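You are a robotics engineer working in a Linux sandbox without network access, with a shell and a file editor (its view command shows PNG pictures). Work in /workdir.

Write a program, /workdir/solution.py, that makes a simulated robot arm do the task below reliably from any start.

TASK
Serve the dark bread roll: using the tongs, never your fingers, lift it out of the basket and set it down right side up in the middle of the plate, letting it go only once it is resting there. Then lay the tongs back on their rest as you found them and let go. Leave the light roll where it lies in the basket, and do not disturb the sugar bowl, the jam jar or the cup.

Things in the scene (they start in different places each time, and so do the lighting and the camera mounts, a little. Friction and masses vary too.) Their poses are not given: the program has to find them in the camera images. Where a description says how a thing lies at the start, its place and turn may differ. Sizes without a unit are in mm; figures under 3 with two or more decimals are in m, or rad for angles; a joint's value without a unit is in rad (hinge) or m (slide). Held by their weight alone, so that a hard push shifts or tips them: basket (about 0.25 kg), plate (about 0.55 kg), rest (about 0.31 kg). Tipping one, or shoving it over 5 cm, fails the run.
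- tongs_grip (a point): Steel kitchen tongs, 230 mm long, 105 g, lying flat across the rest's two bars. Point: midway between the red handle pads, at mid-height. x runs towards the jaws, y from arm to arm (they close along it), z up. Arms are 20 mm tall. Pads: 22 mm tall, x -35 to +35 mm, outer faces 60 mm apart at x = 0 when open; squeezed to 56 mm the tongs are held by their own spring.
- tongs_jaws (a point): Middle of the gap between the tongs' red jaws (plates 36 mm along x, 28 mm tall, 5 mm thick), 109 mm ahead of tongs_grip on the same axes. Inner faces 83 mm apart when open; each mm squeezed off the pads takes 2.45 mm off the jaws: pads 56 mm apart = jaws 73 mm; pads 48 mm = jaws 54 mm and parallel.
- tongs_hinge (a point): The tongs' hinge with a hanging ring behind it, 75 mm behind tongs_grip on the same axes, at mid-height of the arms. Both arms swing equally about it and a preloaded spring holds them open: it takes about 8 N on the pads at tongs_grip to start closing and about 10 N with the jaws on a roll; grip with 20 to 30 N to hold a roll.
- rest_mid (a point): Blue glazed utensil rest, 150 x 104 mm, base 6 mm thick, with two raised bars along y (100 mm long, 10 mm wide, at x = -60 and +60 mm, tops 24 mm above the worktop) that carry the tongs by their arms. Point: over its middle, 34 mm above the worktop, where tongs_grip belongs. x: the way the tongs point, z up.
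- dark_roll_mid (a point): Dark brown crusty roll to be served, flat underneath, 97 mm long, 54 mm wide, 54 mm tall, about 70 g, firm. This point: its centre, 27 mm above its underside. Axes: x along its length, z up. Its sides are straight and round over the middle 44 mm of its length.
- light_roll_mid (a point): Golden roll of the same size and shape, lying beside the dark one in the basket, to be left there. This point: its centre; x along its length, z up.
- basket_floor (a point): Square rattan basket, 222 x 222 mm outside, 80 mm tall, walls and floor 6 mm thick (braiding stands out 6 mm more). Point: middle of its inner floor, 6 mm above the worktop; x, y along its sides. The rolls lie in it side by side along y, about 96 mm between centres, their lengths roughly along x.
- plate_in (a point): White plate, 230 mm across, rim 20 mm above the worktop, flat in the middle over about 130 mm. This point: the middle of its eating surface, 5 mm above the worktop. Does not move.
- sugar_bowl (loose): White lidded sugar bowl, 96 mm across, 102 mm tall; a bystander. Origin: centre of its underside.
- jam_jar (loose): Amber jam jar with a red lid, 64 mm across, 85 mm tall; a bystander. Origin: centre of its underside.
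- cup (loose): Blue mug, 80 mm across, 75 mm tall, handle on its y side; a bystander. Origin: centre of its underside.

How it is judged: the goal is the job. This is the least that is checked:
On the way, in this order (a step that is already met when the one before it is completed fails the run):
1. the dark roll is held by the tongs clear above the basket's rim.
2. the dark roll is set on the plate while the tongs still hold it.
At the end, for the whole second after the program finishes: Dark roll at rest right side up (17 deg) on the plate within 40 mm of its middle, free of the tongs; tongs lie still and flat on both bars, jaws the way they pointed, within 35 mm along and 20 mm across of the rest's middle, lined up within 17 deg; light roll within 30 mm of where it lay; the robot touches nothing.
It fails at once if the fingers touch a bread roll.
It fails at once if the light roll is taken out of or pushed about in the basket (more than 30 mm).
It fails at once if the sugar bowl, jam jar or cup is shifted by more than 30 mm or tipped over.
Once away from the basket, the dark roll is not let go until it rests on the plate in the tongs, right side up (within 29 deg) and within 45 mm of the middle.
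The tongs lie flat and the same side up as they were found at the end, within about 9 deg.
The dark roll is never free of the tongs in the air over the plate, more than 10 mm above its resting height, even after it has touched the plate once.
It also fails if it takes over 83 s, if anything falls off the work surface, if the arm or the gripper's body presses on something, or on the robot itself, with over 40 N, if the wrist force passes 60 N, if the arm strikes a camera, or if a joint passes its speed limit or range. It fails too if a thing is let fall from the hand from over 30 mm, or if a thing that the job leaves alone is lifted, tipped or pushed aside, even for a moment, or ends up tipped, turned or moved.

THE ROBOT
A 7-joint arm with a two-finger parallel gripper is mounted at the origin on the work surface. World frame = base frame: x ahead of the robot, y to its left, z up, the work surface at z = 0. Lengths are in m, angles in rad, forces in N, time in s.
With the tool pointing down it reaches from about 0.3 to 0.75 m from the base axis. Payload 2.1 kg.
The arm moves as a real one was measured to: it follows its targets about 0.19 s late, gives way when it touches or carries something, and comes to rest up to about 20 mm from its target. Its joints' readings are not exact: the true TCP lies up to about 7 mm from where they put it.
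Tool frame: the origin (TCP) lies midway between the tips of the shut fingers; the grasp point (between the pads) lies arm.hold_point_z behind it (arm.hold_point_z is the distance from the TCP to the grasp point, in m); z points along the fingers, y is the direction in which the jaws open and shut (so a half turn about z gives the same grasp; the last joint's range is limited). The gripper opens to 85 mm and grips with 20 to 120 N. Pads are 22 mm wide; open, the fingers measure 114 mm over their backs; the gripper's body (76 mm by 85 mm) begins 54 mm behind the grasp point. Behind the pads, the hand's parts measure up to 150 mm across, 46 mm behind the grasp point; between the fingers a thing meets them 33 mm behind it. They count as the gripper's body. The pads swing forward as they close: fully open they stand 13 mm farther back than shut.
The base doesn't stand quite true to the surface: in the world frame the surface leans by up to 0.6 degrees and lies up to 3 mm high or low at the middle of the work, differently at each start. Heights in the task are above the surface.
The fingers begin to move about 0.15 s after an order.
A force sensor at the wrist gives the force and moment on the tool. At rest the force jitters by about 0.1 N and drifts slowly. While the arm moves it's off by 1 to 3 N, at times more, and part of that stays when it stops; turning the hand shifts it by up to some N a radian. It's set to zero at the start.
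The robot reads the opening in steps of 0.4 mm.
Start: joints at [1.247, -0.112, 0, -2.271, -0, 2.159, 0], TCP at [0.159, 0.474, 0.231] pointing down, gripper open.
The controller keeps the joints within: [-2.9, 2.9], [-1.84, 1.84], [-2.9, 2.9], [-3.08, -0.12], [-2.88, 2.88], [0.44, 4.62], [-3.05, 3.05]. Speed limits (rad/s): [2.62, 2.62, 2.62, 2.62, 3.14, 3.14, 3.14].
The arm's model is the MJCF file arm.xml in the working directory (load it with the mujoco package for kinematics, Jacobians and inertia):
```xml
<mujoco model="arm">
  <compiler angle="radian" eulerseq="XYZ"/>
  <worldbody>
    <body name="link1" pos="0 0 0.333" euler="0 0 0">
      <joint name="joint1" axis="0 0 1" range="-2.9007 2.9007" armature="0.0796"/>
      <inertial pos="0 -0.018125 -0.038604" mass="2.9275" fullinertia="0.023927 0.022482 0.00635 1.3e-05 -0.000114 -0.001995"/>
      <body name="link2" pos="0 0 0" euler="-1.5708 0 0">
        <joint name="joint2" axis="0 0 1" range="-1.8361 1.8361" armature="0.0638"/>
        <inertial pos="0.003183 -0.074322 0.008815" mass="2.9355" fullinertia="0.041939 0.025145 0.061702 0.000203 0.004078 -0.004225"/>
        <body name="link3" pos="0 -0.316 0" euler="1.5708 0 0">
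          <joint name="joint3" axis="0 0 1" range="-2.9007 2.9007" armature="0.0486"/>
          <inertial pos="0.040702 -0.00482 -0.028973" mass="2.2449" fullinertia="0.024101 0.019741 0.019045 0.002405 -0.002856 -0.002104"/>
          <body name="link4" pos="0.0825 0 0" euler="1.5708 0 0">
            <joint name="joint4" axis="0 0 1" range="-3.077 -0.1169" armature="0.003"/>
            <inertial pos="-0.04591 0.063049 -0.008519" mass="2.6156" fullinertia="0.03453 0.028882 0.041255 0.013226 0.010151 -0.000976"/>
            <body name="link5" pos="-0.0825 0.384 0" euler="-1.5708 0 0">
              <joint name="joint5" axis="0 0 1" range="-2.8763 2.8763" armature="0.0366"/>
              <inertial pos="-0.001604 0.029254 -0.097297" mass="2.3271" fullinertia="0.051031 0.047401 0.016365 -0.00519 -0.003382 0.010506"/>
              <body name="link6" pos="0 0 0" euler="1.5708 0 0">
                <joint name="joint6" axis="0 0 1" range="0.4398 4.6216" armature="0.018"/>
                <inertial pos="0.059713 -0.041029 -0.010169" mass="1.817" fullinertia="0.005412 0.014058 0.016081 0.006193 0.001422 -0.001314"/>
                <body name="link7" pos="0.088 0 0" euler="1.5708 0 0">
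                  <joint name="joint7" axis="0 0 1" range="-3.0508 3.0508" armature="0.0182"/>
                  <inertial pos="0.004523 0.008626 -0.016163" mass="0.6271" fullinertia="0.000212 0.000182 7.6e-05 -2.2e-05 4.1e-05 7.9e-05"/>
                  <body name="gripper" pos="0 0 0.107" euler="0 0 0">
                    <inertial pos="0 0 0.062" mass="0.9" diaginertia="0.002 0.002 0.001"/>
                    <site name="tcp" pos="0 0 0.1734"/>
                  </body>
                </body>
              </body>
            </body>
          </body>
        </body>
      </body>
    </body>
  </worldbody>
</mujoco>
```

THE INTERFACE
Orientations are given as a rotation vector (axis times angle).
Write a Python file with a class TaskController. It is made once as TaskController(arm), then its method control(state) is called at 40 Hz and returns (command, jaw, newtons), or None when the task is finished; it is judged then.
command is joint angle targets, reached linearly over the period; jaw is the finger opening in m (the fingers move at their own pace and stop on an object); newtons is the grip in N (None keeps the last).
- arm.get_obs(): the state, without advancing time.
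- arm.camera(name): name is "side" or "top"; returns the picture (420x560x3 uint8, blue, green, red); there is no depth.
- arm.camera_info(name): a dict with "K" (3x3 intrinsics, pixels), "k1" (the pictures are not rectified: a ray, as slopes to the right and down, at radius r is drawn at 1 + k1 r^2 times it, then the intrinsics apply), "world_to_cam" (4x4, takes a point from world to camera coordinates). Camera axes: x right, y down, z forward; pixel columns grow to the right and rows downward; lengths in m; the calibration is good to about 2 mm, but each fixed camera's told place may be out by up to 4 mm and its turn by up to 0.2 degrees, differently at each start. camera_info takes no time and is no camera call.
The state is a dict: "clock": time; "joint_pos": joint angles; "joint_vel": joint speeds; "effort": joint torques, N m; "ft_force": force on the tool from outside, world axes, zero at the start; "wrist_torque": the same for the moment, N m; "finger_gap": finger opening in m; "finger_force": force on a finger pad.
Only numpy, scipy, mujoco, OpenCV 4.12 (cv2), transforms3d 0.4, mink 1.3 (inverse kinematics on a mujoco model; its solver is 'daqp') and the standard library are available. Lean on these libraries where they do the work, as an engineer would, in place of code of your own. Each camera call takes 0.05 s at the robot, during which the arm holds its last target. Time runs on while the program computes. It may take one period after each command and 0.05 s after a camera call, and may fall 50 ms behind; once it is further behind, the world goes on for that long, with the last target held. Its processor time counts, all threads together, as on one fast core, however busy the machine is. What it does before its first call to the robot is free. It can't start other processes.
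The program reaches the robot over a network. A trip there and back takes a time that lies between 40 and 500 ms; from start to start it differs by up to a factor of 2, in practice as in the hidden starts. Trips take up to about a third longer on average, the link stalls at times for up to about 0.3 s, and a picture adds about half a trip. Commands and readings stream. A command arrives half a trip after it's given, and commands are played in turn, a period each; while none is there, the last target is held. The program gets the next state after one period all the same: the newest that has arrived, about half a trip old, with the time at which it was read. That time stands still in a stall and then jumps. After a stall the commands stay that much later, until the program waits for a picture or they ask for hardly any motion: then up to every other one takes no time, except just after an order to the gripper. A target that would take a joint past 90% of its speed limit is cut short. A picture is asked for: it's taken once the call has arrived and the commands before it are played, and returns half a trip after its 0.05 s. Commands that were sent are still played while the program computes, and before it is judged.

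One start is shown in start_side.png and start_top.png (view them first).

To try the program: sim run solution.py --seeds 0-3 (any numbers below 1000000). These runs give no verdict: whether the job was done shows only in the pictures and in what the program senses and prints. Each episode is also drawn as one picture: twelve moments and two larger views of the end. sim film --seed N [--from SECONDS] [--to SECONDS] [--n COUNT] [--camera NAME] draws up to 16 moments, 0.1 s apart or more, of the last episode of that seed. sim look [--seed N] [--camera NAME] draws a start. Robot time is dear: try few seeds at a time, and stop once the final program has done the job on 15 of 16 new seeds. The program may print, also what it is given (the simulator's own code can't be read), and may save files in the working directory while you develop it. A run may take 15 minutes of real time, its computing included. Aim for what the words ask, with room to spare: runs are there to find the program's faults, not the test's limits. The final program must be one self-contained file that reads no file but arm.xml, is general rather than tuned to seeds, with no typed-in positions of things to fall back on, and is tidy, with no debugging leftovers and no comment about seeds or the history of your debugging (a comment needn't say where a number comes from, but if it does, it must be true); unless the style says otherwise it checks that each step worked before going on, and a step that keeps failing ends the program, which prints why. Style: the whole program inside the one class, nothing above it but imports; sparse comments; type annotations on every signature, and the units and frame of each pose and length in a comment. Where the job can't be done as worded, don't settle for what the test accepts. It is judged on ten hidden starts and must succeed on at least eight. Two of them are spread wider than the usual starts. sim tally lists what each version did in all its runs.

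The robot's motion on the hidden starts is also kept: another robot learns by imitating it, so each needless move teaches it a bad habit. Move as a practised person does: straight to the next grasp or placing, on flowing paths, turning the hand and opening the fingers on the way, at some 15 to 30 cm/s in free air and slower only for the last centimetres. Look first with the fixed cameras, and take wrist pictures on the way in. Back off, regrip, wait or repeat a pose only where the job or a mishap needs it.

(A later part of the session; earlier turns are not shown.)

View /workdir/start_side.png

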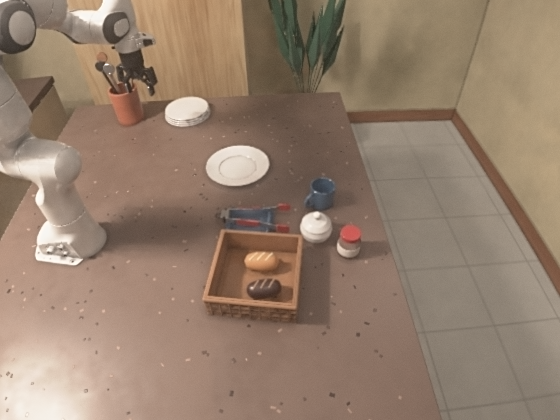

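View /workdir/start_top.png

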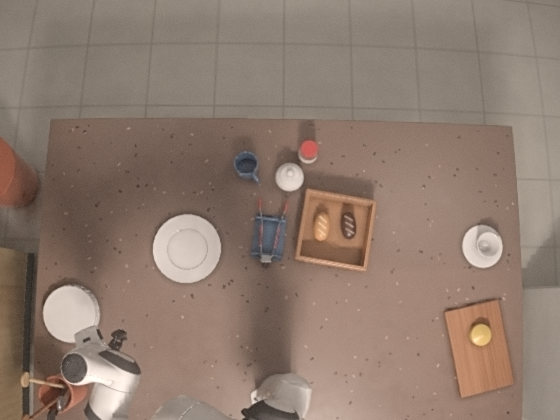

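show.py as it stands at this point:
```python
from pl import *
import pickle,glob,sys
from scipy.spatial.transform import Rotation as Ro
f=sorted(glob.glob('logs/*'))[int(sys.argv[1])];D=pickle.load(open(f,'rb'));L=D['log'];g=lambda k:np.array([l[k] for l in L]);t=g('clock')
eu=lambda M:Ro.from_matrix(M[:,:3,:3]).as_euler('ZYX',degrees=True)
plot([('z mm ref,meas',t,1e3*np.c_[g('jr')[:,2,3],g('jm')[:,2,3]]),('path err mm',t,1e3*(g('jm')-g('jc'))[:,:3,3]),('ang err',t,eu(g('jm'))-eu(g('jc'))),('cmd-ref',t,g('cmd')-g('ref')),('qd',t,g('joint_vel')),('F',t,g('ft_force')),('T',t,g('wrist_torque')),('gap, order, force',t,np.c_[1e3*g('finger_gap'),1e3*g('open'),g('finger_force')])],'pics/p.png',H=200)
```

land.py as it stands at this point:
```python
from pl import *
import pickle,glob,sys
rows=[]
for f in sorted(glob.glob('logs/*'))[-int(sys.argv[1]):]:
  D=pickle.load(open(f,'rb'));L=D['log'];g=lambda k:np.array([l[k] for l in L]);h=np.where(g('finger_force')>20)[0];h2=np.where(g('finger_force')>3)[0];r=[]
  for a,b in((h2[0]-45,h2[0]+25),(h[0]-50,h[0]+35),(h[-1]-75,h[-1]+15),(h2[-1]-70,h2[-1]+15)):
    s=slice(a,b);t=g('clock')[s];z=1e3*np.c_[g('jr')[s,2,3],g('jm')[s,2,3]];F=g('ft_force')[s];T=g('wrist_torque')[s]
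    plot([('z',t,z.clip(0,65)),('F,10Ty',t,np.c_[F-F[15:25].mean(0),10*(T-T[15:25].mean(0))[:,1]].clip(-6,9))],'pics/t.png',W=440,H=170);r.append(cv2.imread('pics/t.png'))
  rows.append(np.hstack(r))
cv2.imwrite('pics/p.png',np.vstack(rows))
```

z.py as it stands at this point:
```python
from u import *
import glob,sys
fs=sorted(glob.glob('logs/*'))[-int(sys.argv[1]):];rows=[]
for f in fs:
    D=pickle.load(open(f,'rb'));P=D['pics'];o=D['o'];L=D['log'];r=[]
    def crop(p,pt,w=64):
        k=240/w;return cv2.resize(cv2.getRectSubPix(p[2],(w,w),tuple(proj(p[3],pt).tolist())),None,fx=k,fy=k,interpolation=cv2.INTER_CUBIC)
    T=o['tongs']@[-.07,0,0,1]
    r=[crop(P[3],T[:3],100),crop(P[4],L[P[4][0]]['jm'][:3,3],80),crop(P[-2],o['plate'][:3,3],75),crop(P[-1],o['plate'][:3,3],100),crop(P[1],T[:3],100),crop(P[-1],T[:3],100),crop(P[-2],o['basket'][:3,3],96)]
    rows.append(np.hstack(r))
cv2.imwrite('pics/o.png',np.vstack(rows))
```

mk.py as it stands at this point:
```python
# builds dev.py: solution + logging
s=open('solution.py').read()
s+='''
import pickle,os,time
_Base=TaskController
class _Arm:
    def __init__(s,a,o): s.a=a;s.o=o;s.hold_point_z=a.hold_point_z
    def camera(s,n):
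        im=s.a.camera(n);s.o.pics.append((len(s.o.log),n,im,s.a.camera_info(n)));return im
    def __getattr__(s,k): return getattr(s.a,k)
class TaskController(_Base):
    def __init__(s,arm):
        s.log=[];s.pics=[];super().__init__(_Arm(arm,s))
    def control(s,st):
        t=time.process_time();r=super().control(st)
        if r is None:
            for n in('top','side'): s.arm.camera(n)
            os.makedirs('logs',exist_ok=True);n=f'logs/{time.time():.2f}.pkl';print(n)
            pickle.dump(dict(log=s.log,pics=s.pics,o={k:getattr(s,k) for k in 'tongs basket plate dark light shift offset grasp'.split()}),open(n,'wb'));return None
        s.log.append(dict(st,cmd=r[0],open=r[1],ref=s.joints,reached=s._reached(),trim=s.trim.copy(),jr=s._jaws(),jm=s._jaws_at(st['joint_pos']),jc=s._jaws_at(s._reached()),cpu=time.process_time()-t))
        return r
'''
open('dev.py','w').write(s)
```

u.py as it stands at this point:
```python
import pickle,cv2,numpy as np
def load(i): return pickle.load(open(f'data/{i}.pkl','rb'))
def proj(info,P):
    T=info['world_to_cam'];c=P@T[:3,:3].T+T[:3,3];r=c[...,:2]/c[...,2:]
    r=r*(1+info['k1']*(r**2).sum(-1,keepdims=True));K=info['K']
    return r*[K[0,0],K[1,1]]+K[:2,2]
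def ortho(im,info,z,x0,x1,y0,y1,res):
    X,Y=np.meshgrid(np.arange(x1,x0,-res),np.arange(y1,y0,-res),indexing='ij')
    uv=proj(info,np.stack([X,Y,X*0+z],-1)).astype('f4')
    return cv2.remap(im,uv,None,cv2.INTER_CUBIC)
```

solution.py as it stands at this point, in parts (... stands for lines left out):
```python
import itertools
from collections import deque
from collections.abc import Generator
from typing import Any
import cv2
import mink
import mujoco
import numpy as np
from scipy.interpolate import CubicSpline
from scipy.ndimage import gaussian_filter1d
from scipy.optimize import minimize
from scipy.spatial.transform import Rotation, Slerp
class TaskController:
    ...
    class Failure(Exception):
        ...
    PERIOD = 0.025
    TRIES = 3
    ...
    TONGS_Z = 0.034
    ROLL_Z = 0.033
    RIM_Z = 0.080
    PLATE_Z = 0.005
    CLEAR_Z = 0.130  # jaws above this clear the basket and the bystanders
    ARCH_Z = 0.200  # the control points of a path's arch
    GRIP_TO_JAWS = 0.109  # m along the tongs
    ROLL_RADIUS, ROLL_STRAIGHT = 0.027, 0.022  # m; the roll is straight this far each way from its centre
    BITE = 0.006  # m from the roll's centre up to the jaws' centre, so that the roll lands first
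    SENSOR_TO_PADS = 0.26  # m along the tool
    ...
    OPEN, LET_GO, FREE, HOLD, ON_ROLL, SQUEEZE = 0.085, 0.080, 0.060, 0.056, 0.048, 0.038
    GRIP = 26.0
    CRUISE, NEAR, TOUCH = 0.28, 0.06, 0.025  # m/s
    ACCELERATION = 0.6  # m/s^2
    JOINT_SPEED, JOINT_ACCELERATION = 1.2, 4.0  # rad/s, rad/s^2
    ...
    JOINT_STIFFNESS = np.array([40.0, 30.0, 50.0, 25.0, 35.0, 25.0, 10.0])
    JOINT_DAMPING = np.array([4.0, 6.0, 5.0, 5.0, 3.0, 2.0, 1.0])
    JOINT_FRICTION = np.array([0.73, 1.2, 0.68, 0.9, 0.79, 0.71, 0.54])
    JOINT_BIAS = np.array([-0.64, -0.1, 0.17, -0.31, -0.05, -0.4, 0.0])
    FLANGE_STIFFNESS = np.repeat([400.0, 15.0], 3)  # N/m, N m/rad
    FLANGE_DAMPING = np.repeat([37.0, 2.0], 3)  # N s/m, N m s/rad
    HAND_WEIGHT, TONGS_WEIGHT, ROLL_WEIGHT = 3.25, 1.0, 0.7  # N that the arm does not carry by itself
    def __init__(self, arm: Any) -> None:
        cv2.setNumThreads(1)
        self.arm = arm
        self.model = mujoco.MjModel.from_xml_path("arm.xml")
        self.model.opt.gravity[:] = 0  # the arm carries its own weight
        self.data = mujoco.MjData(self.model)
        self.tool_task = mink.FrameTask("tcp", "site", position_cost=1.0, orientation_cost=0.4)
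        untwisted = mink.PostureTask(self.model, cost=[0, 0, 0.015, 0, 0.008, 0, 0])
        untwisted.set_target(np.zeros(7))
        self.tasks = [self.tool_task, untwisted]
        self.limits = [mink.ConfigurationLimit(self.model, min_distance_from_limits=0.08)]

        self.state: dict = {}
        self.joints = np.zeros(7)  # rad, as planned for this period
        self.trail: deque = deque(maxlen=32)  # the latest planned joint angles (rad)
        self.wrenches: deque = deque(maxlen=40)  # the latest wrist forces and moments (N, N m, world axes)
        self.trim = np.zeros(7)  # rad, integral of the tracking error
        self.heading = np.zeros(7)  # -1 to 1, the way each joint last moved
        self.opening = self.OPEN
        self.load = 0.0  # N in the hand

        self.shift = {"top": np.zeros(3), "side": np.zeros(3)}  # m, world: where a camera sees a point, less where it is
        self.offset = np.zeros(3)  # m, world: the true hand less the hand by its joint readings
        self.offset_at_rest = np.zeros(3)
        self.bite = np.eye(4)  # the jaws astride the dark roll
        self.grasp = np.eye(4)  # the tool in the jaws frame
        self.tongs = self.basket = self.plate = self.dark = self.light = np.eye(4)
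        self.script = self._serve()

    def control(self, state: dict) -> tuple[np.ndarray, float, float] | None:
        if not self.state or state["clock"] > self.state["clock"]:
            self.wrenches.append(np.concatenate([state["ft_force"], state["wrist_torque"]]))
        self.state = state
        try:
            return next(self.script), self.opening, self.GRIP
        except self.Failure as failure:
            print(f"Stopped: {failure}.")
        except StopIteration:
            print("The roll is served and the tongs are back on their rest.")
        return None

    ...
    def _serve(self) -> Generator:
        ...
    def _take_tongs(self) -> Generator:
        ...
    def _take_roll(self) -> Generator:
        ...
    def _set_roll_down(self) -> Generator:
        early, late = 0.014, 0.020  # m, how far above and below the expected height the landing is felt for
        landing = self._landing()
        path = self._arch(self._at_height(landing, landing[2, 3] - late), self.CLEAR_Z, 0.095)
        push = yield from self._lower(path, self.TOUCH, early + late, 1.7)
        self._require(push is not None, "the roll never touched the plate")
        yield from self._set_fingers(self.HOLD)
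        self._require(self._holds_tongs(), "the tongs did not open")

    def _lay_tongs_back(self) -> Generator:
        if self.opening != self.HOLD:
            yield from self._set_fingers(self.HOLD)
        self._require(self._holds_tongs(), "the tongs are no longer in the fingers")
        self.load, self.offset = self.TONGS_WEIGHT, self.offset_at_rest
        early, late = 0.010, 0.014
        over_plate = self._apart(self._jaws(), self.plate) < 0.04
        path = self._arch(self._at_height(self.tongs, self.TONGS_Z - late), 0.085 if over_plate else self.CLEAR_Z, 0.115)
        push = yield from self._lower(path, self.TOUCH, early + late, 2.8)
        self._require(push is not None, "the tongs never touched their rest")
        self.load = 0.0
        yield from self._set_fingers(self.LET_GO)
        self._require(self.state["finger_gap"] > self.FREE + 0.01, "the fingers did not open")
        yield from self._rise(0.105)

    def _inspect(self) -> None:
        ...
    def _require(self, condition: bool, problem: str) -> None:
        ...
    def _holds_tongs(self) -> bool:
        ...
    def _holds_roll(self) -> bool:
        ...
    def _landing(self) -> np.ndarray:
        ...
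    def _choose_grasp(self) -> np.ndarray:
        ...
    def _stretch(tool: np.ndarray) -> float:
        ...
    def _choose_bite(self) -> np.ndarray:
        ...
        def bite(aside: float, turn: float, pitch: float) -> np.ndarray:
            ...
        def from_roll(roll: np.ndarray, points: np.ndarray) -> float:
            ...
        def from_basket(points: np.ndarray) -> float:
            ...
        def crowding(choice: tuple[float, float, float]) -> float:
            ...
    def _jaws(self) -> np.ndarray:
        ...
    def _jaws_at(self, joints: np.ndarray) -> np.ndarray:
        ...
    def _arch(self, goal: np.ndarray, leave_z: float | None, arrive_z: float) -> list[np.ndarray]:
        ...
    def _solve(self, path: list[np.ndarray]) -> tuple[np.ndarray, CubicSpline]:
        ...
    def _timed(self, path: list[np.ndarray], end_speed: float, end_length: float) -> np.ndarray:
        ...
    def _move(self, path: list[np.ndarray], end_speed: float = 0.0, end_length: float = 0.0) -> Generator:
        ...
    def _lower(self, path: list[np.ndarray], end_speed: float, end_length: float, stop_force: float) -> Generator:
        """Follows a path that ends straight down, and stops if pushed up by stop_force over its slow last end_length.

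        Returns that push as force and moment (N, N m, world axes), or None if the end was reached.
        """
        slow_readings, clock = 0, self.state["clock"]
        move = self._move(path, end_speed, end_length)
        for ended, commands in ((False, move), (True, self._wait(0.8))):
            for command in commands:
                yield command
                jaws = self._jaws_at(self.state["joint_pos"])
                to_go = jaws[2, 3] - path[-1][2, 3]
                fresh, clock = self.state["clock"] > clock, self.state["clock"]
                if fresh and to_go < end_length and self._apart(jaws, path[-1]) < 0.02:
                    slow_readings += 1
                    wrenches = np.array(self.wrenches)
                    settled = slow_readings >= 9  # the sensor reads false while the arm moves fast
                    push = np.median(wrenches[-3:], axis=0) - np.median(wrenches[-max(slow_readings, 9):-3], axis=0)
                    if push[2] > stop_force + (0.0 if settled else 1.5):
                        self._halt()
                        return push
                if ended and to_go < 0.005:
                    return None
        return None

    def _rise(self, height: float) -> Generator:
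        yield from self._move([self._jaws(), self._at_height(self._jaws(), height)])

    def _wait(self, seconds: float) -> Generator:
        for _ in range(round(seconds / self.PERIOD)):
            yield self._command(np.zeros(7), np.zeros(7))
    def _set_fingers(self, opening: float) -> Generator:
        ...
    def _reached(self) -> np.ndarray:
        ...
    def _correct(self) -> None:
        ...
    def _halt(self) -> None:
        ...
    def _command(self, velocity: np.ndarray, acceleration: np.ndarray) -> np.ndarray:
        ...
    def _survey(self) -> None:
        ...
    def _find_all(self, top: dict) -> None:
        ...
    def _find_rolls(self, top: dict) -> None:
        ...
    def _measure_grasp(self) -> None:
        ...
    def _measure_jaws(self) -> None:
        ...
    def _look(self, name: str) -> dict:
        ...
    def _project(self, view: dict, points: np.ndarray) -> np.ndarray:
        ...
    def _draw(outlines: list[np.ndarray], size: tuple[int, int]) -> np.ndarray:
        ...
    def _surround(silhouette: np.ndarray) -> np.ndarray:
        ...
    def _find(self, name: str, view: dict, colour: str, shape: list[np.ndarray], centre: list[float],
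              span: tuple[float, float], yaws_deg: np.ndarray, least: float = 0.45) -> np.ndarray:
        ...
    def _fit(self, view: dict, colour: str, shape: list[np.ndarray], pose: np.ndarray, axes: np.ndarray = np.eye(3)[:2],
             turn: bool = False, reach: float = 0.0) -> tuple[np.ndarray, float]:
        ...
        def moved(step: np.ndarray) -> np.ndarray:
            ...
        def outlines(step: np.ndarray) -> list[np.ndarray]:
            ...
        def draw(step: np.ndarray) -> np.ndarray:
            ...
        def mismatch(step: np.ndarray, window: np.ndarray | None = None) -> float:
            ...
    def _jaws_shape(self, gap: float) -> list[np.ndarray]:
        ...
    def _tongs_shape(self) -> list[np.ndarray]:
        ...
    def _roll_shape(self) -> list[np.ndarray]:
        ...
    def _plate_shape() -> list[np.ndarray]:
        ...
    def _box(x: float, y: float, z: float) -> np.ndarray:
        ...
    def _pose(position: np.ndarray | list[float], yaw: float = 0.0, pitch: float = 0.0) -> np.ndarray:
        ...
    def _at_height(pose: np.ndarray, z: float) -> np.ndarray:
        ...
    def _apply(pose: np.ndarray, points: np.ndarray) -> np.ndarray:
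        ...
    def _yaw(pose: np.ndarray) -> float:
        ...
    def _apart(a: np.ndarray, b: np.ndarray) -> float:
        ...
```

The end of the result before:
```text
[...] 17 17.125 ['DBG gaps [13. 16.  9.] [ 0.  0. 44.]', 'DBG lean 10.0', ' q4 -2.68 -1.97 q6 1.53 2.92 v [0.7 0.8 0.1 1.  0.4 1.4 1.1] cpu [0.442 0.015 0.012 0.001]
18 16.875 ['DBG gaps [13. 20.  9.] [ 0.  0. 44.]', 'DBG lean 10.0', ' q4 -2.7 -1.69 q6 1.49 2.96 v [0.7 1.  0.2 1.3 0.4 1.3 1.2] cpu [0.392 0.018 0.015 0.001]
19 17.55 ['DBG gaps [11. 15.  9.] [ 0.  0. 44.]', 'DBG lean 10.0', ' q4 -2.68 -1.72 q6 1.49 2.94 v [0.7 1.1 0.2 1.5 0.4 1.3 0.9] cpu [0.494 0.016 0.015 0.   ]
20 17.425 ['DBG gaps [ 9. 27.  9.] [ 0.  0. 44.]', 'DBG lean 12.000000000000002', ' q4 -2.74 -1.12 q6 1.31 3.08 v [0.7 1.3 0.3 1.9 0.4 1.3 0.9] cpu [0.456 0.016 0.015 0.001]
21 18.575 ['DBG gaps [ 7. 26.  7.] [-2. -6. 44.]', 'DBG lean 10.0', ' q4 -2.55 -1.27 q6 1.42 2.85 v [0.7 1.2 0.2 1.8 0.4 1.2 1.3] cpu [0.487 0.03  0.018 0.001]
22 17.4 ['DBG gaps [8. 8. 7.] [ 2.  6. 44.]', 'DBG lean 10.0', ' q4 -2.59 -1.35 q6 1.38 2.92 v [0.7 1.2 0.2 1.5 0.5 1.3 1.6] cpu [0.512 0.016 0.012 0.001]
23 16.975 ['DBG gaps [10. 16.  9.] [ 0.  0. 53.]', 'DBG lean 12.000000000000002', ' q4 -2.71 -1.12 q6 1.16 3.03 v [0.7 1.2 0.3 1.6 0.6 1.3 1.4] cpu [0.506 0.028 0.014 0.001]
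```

```bash
cd /workdir; for s in 14 23 17 15; do sim run dev.py --seeds $s-$s | grep -v -e drawn -e '^1 run' -e printed; done; python show.py -1; cp pics/p.png pics/p1.png; python land.py 4; python z.py 4
```

View /workdir/pics/p1.png

View /workdir/pics/p.png

View /workdir/pics/o.png

```text
seed 14: ran (20.97 s, 0.39 s of it while the program computed)
  peaks (forces smoothed over 0.04 s; joint_speed as a share of its limit): {'wrist_N': 5.43, 'joint_speed': 0.37}
    DBG survey [-0.3 -7.6] 0.9550983309745789
    DBG gaps [ 5. 26.  5.] [-4. -3. 44.]
    DBG lean 10.0
    DBG grasp [-0.2 -1.5 -3.7] 0.95 moved [ 2.1 -0.6]
    DBG jaws [4.4 5.2 3.4] [4.4 2.2 5. ] 0.91
    DBG inspect [-0.7 -1.2] [3.7 1.2] 0.9407551884651184
    The roll is served and the tongs are back on their rest.
    logs/1799213971.55.pkl
seed 23: ran (22.27 s, 0.4 s of it while the program computed)
  peaks (forces smoothed over 0.04 s; joint_speed as a share of its limit): {'wrist_N': 6.95, 'joint_speed': 0.47}
    DBG survey [-7.6 -0.6] 0.9724234938621521
    DBG gaps [10. 16.  9.] [ 0.  0. 53.]
    DBG lean 12.000000000000002
    DBG grasp [-1.  -4.1 -4.3] 0.96 moved [ 1.6 -3.5]
    DBG jaws [-0.6 -0.1 -0.2] [-0.5  0.1 -0.3] 0.89
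    DBG inspect [10.8  7.8] [ 6.3 -0.2] 0.9702513813972473
    The roll is served and the tongs are back on their rest.
    logs/1799214003.15.pkl
seed 17: ran (21.79 s, 0.3 s of it while the program computed)
  peaks (forces smoothed over 0.04 s; joint_speed as a share of its limit): {'wrist_N': 5.26, 'joint_speed': 0.36}
    DBG survey [ 3.1 -7.2] 0.9691466689109802
    DBG gaps [13. 16.  9.] [ 0.  0. 44.]
    DBG lean 10.0
    DBG grasp [ 1.   4.2 -3.1] 0.96 moved [3.3 4.9]
    DBG jaws [-1.4 -0.5 -0.4] [-1.2 -0.2 -0.4] 0.94
    DBG inspect [12.7 10.5] [ 4.1 -1.1] 0.9666121006011963
    The roll is served and the tongs are back on their rest.
    logs/1799214032.46.pkl
seed 15: ran (22.82 s, 0.25 s of it while the program computed)
  peaks (forces smoothed over 0.04 s; joint_speed as a share of its limit): {'wrist_N': 4.83, 'joint_speed': 0.47}
    DBG survey [ 0.  -5.7] 0.9328406453132629
    DBG gaps [10. 28.  6.] [-2. -9. 44.]
    DBG lean 16.0
    DBG grasp [-0.7 -0.4 -2.9] 0.93 moved [1.6 1.1]
    DBG jaws [-2.6  0.5  0.5] [-2.2  0.3  0.6] 0.88
    DBG inspect [5.5 8.6] [ 5.2 -3.9] 0.9285135865211487
    The roll is served and the tongs are back on their rest.
    logs/1799214060.58.pkl
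Traceback (most recent call last):
  File "/workdir/z.py", line 9, in <module>
    r=[crop(P[3],T[:3],100),crop(P[4],L[P[4][0]]['jm'][:3,3],80),crop(P[-2],o['plate'][:3,3],75),crop(P[-1],o['plate'][:3,3],100),crop(P[1],T[:3],100),crop(P[-1],T[:3],100),crop(P[-2],o['basket'][:3,3],96)]
                                      ~^^^^^^^^^
IndexError: list index out of range
```

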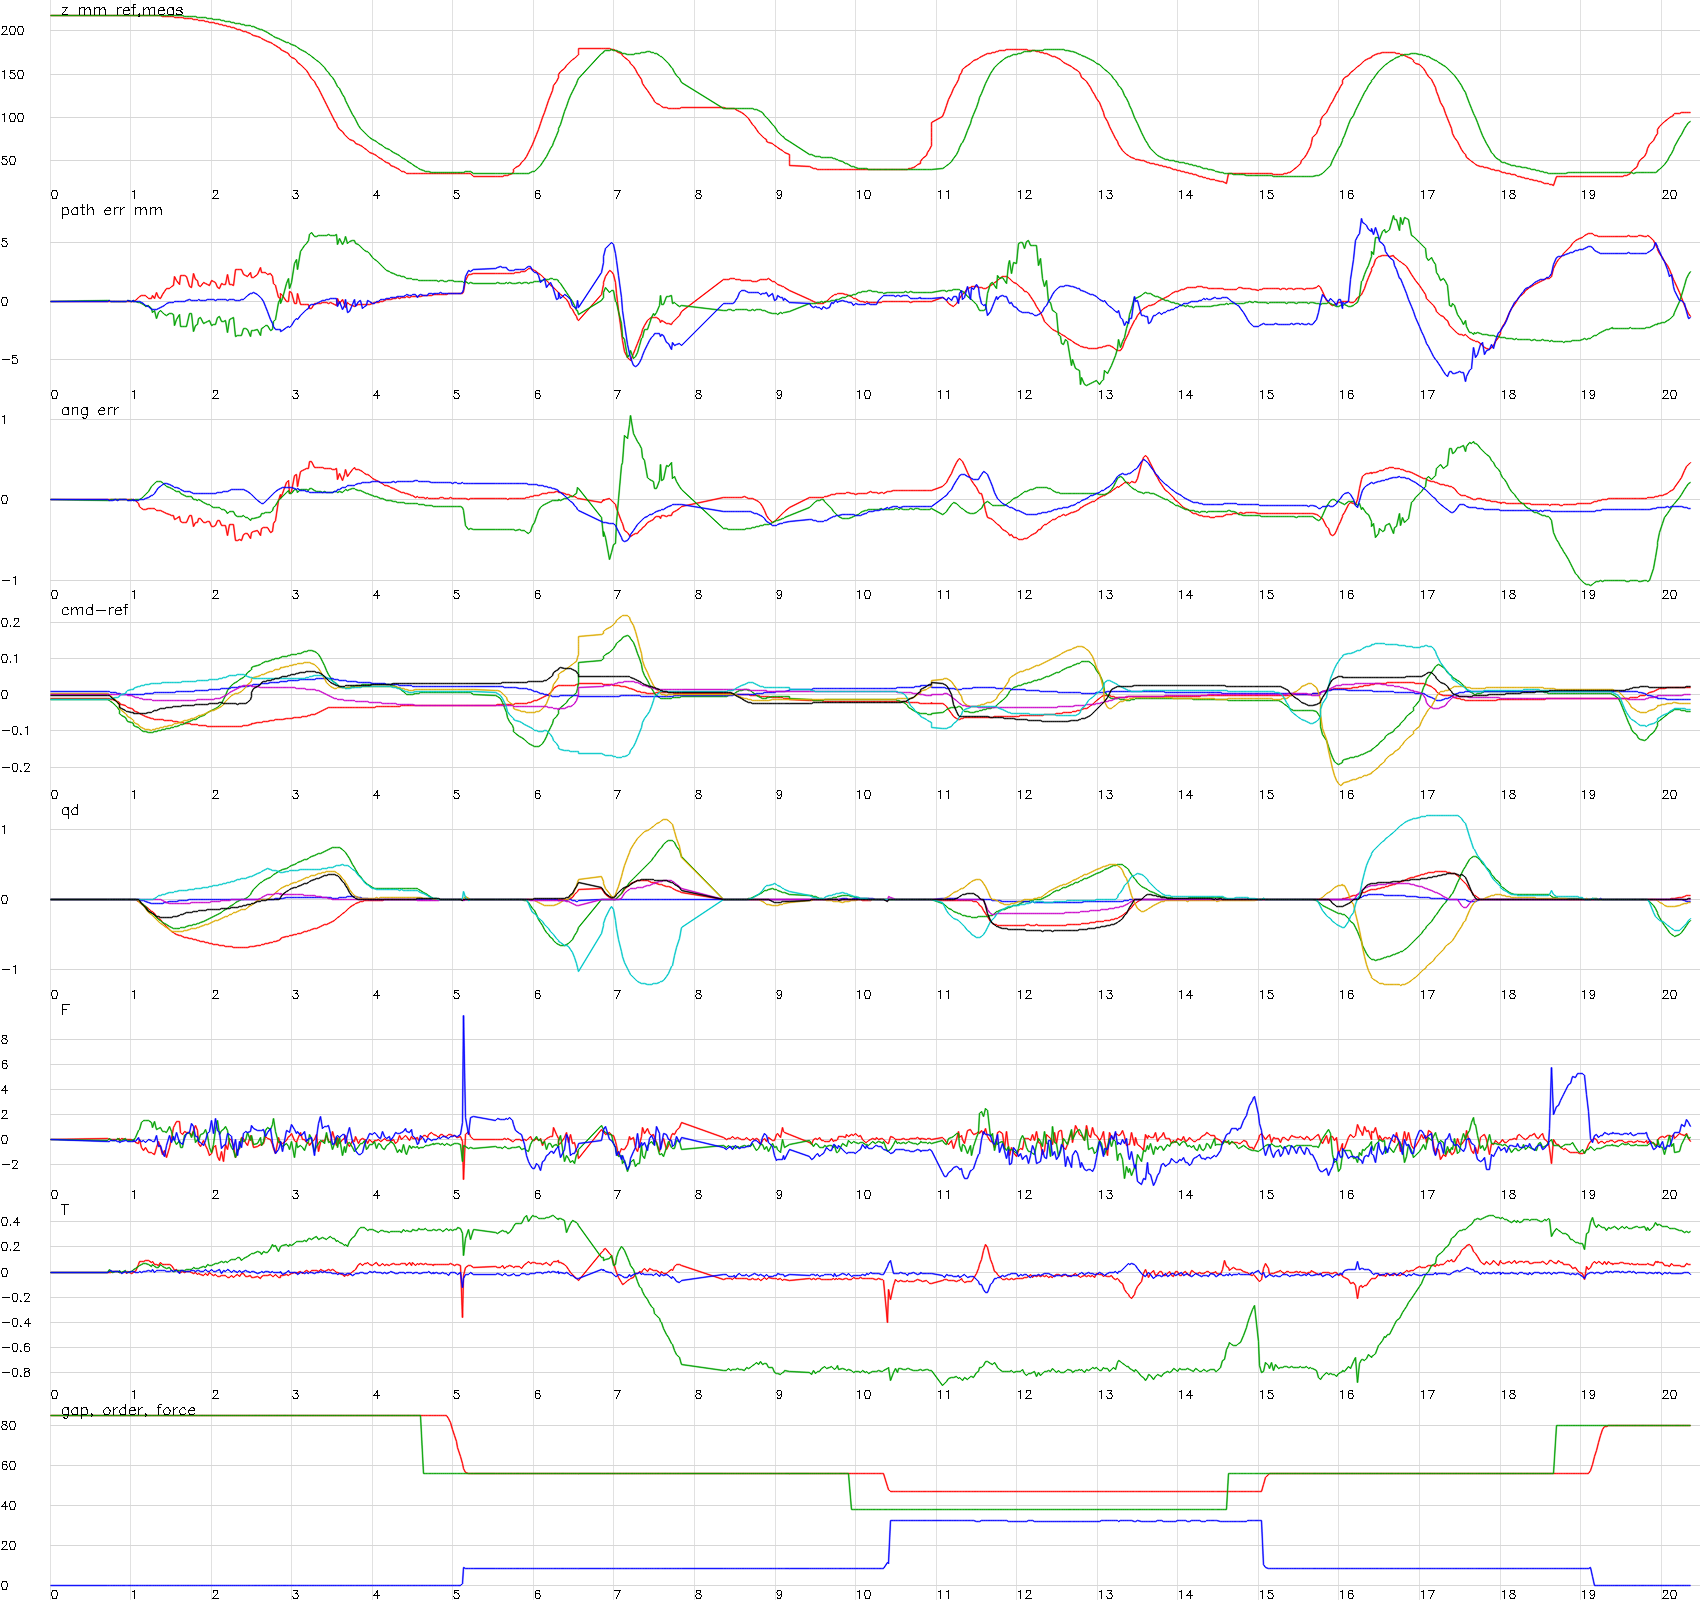

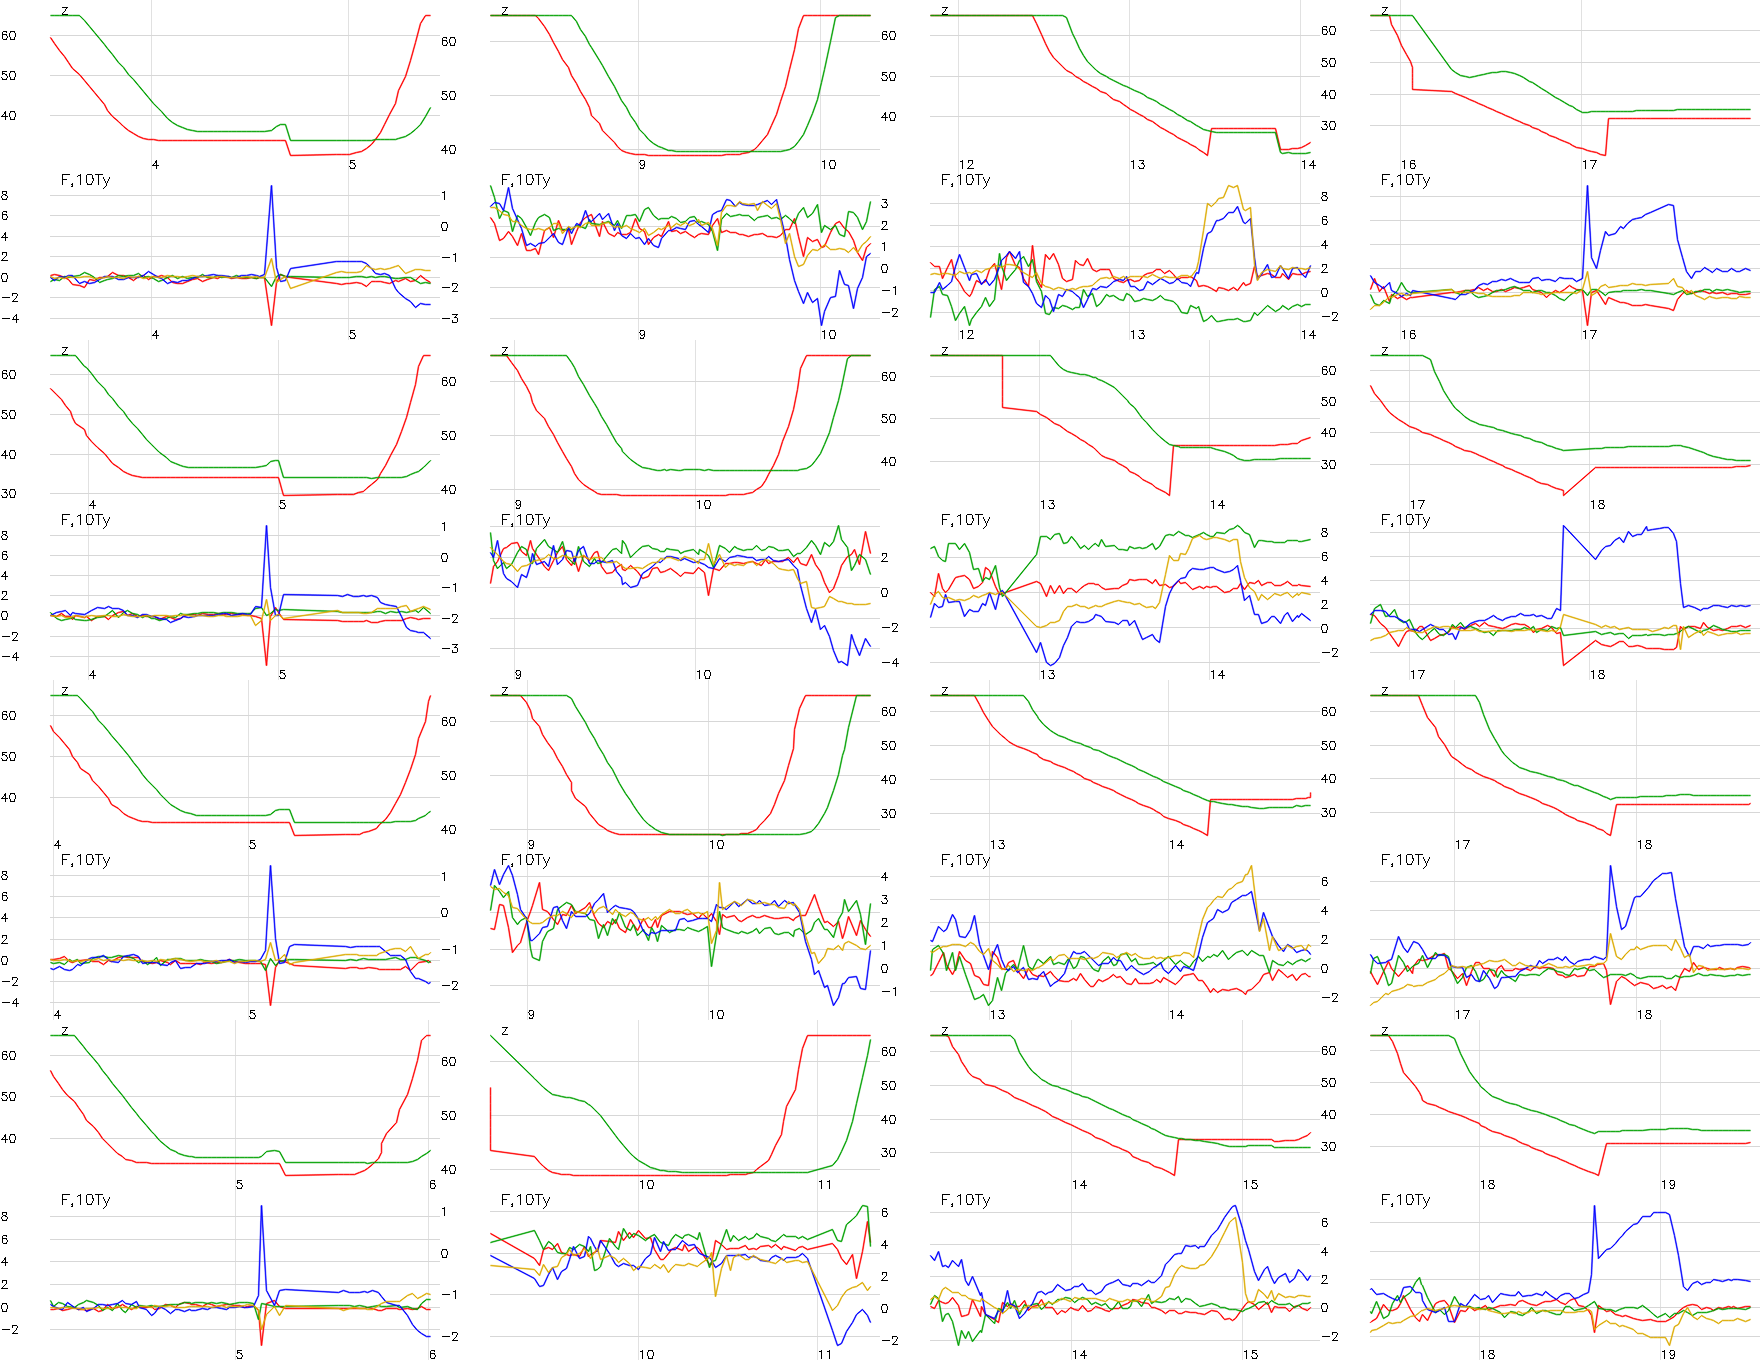

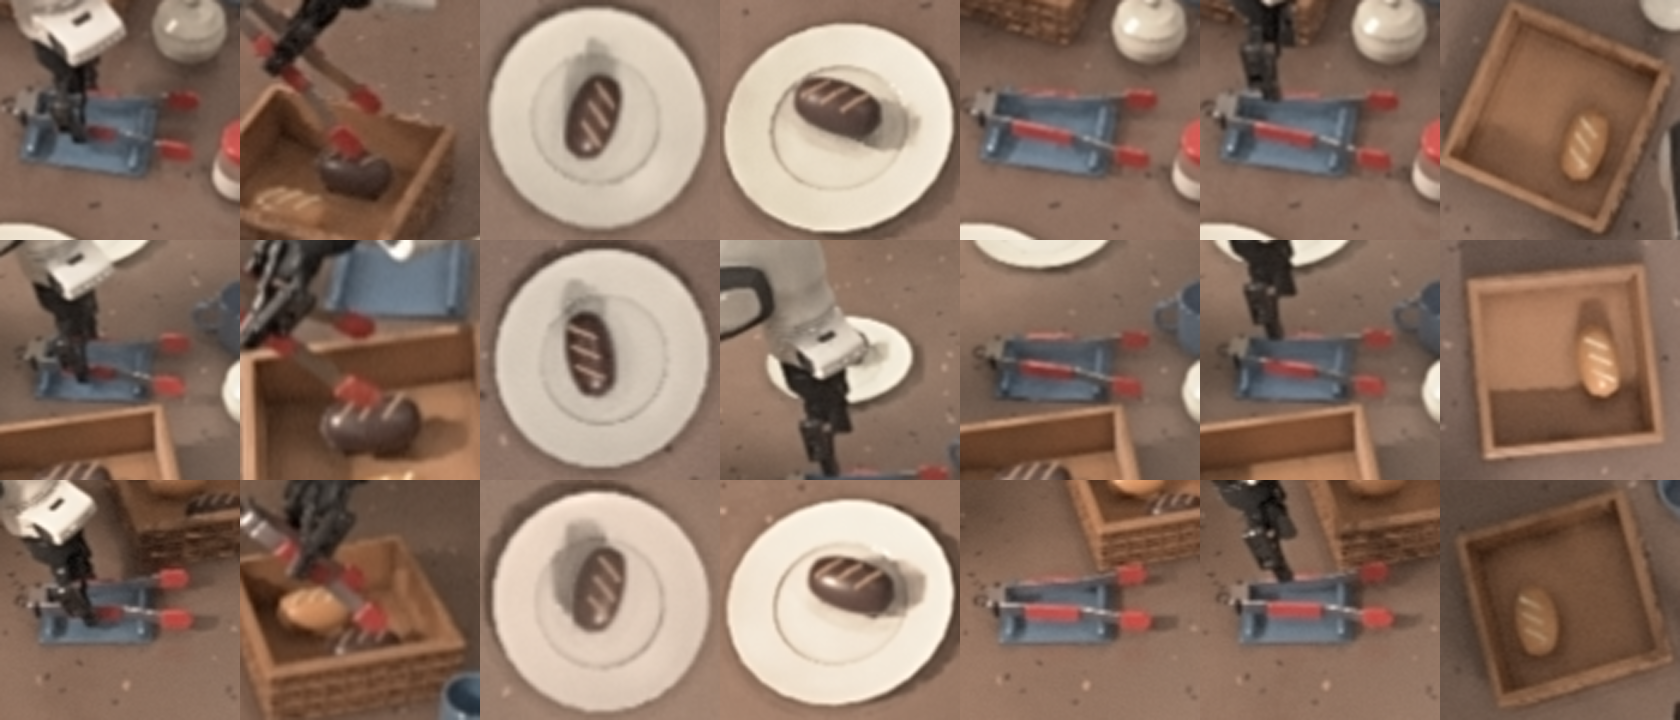

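```bash
cd /workdir; sed -i "s/crop(P\[3\],T\[:3\],100),crop(P\[4\],L\[P\[4\]\[0\]\]/crop(P[2],T[:3],100),crop(P[3],L[P[3][0]]/" z.py; python z.py 4; cat > det.py <<'E'
import pickle,glob,numpy as np
np.set_printoptions(precision=1,suppress=True,linewidth=170)
for f in sorted(glob.glob('logs0/*'))+sorted(glob.glob('logs/*')):
  D=pickle.load(open(f,'rb'));L=D['log'];c=np.array([l['clock'] for l in L]);L=[l for l,k in zip(L,np.r_[True,np.diff(c)>0]) if k];g=lambda k:np.array([l[k] for l in L])
  if not (g('finger_force')>20).any():continue
  F=g('ft_force')[:,2];z=g('jm')[:,2,3];out=[]
  for h,z0 in((np.where(g('finger_force')>20)[0][-1],.054),(np.where(g('finger_force')>3)[0][-1],.046)):
    a=h-np.argmax(z[h::-1]>z0);n=np.arange(a,h)
    for st in (lambda i:np.median(F[i-2:i+1])-np.percentile(F[i-19:i-3],75),lambda i:F[i-2:i+1].min()-np.percentile(F[i-23:i-5],70)):
        S=np.array([st(i) for i in n]);k=np.argmax(S>1.5);out.append(f'pre {S[:max(1,k-4)].max():4.1f} peak {S.max():4.1f} z {1e3*z[n[k]]:.0f} |')
  print(*out)
E
python det.py
```

View /workdir/pics/o.png

```text
pre  0.5 peak  2.1 z 36 | pre  0.6 peak  2.4 z 36 | pre  0.0 peak  3.6 z 38 | pre -0.0 peak  4.3 z 38 |
pre  0.6 peak  2.6 z 44 | pre  0.4 peak  3.0 z 44 | pre  0.4 peak  3.3 z 40 | pre  1.0 peak  3.3 z 40 |
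pre  0.6 peak  3.7 z 36 | pre  0.1 peak  3.9 z 36 | pre  0.6 peak  4.1 z 38 | pre  0.7 peak  5.3 z 38 |
pre  0.4 peak  2.7 z 36 | pre  0.5 peak  3.1 z 36 | pre  0.4 peak  3.7 z 34 | pre  0.7 peak  4.2 z 35 |
pre  0.0 peak  2.6 z 44 | pre -0.2 peak  2.9 z 43 | pre  0.7 peak  5.8 z 35 | pre  0.6 peak  6.0 z 35 |
pre  0.6 peak  2.3 z 34 | pre  0.6 peak  2.6 z 33 | pre  0.8 peak  4.1 z 34 | pre  0.7 peak  4.7 z 35 |
pre  0.4 peak  2.5 z 34 | pre  0.4 peak  2.3 z 34 | pre  0.3 peak  3.5 z 35 | pre  0.3 peak  4.3 z 35 |
```

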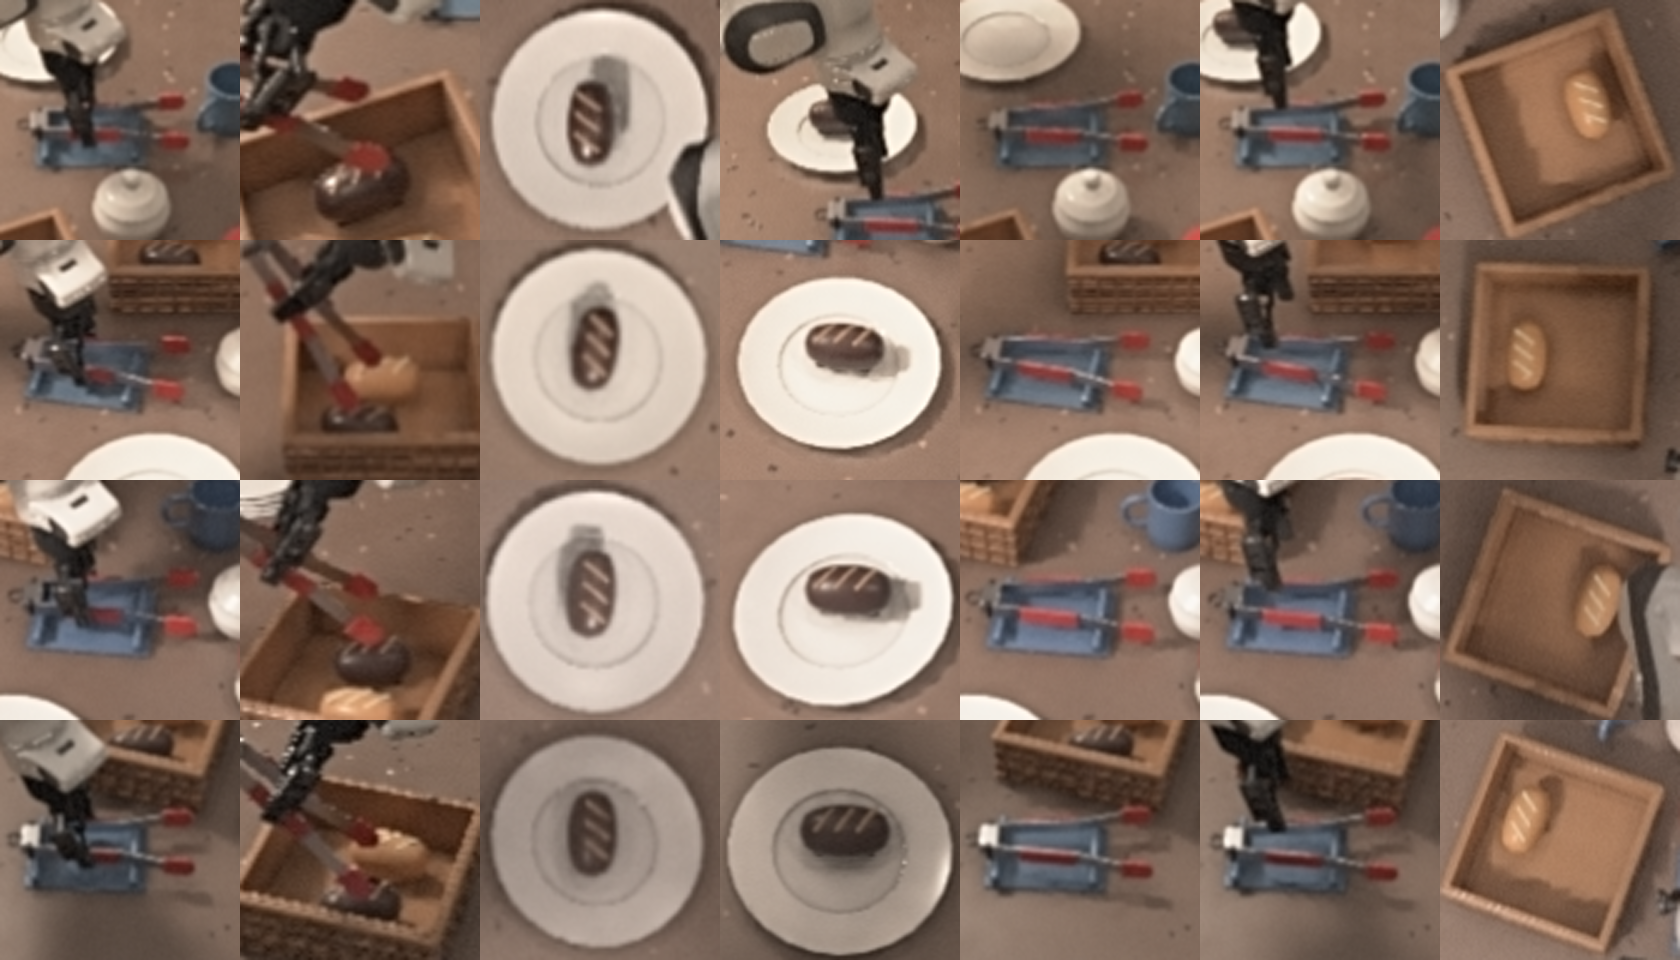

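```bash
cd /workdir; python - <<'E'
s=open('solution.py').read()
def cut(a,b,new):
    global s
    i=s.index(a);j=s.index(b,i);s=s[:i]+new+s[j:]
def rep(a,b):
    global s
    assert a in s,a
    s=s.replace(a,b)
cut("        slow_readings, clock = 0","    def _rise(",'''        lowest = np.inf
        for ended, commands in ((False, self._move(path, end_speed, end_length)), (True, self._wait(0.8))):
            for command in commands:
                yield command
                jaws = self._jaws_at(self.state["joint_pos"])
                to_go = jaws[2, 3] - path[-1][2, 3]
                if to_go < end_length and self._apart(jaws, path[-1]) < 0.02:
                    # The sensor drifts and dips as the arm brakes, so look for a step; a slow rise must go further.
                    wrenches = np.array(self.wrenches)
                    before, now = np.percentile(wrenches[:-6, 2], 70), wrenches[-3:, 2].min()
                    lowest = min(lowest, before)
                    if now > min(before, lowest + 2.0) + stop_force:
                        self._halt()
                        return np.median(wrenches[-3:], axis=0) - np.median(wrenches[:-6], axis=0)
                if ended and to_go < 0.005:
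                    return None
        self._halt()
        return np.median(list(self.wrenches)[-3:], axis=0)

''')
rep('''        self._halt()
        return np.median(list(self.wrenches)[-3:], axis=0)
''','''        return None
''')
rep("deque(maxlen=40)","deque(maxlen=24)")
rep("early + late, 1.7)","early + late, 1.5)");rep("early + late, 2.8)","early + late, 2.4)")
open('solution.py','w').write(s)
E
python mk.py; cp dev.py dev2.py; cat >> dev2.py <<'E'
_B2=TaskController
class TaskController(_B2):
    def _set_fingers(s,o):
        dbg=o==s.SQUEEZE or s.opening==s.SQUEEZE
        if dbg: s.arm.camera('side');s.arm.camera('top')
        yield from super()._set_fingers(o)
        if dbg: s.arm.camera('side');s.arm.camera('top')
E
sim run dev2.py --seeds 5-5; cat > z2.py <<'E'
from u import *
import glob
D=pickle.load(open(sorted(glob.glob('logs/*'))[-1],'rb'));P=D['pics'];o=D['o']
def crop(p,pt,w=70):
    k=400/w;im=cv2.resize(cv2.getRectSubPix(p[2],(w,w),tuple(proj(p[3],pt).tolist())),None,fx=k,fy=k,interpolation=cv2.INTER_CUBIC);cv2.drawMarker(im,(200,200),(0,255,0));return im
a=o['dark'][:3,3];b=np.r_[o['plate'][:2,3],.032];sh=o['shift']
S=lambda i,p:crop(P[i],p+sh[P[i][1]])
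cv2.imwrite('pics/o.png',np.vstack([np.hstack([S(i,a) for i in(1,4,6,7)]),np.hstack([S(i,b) for i in(8,10,-1,-2)])]))
E
python z2.py
```

View /workdir/pics/o.png

```text
seed 5: ran (24.17 s, 0.35 s of it while the program computed)
  peaks (forces smoothed over 0.04 s; joint_speed as a share of its limit): {'wrist_N': 5.03, 'joint_speed': 0.34}
  printed:
    DBG survey [-0.2 -0.6] 0.949158251285553
    DBG gaps [ 9. 22.  9.] [ 0.  0. 44.]
    DBG lean 10.0
    DBG grasp [-0.2  2.5 -3. ] 0.94 moved [2.2 3.5]
    DBG jaws [5.1 2.  0.3] [4.6 0.2 1.7] 0.88
    DBG inspect [ 3.1 -1.8] [ 4.2 -1.4] 0.9382097721099854
    The roll is served and the tongs are back on their rest.
    logs/1799214155.50.pkl
seed 5 drawn, picture: /workdir/pics/film_34_5.png
1 run
```

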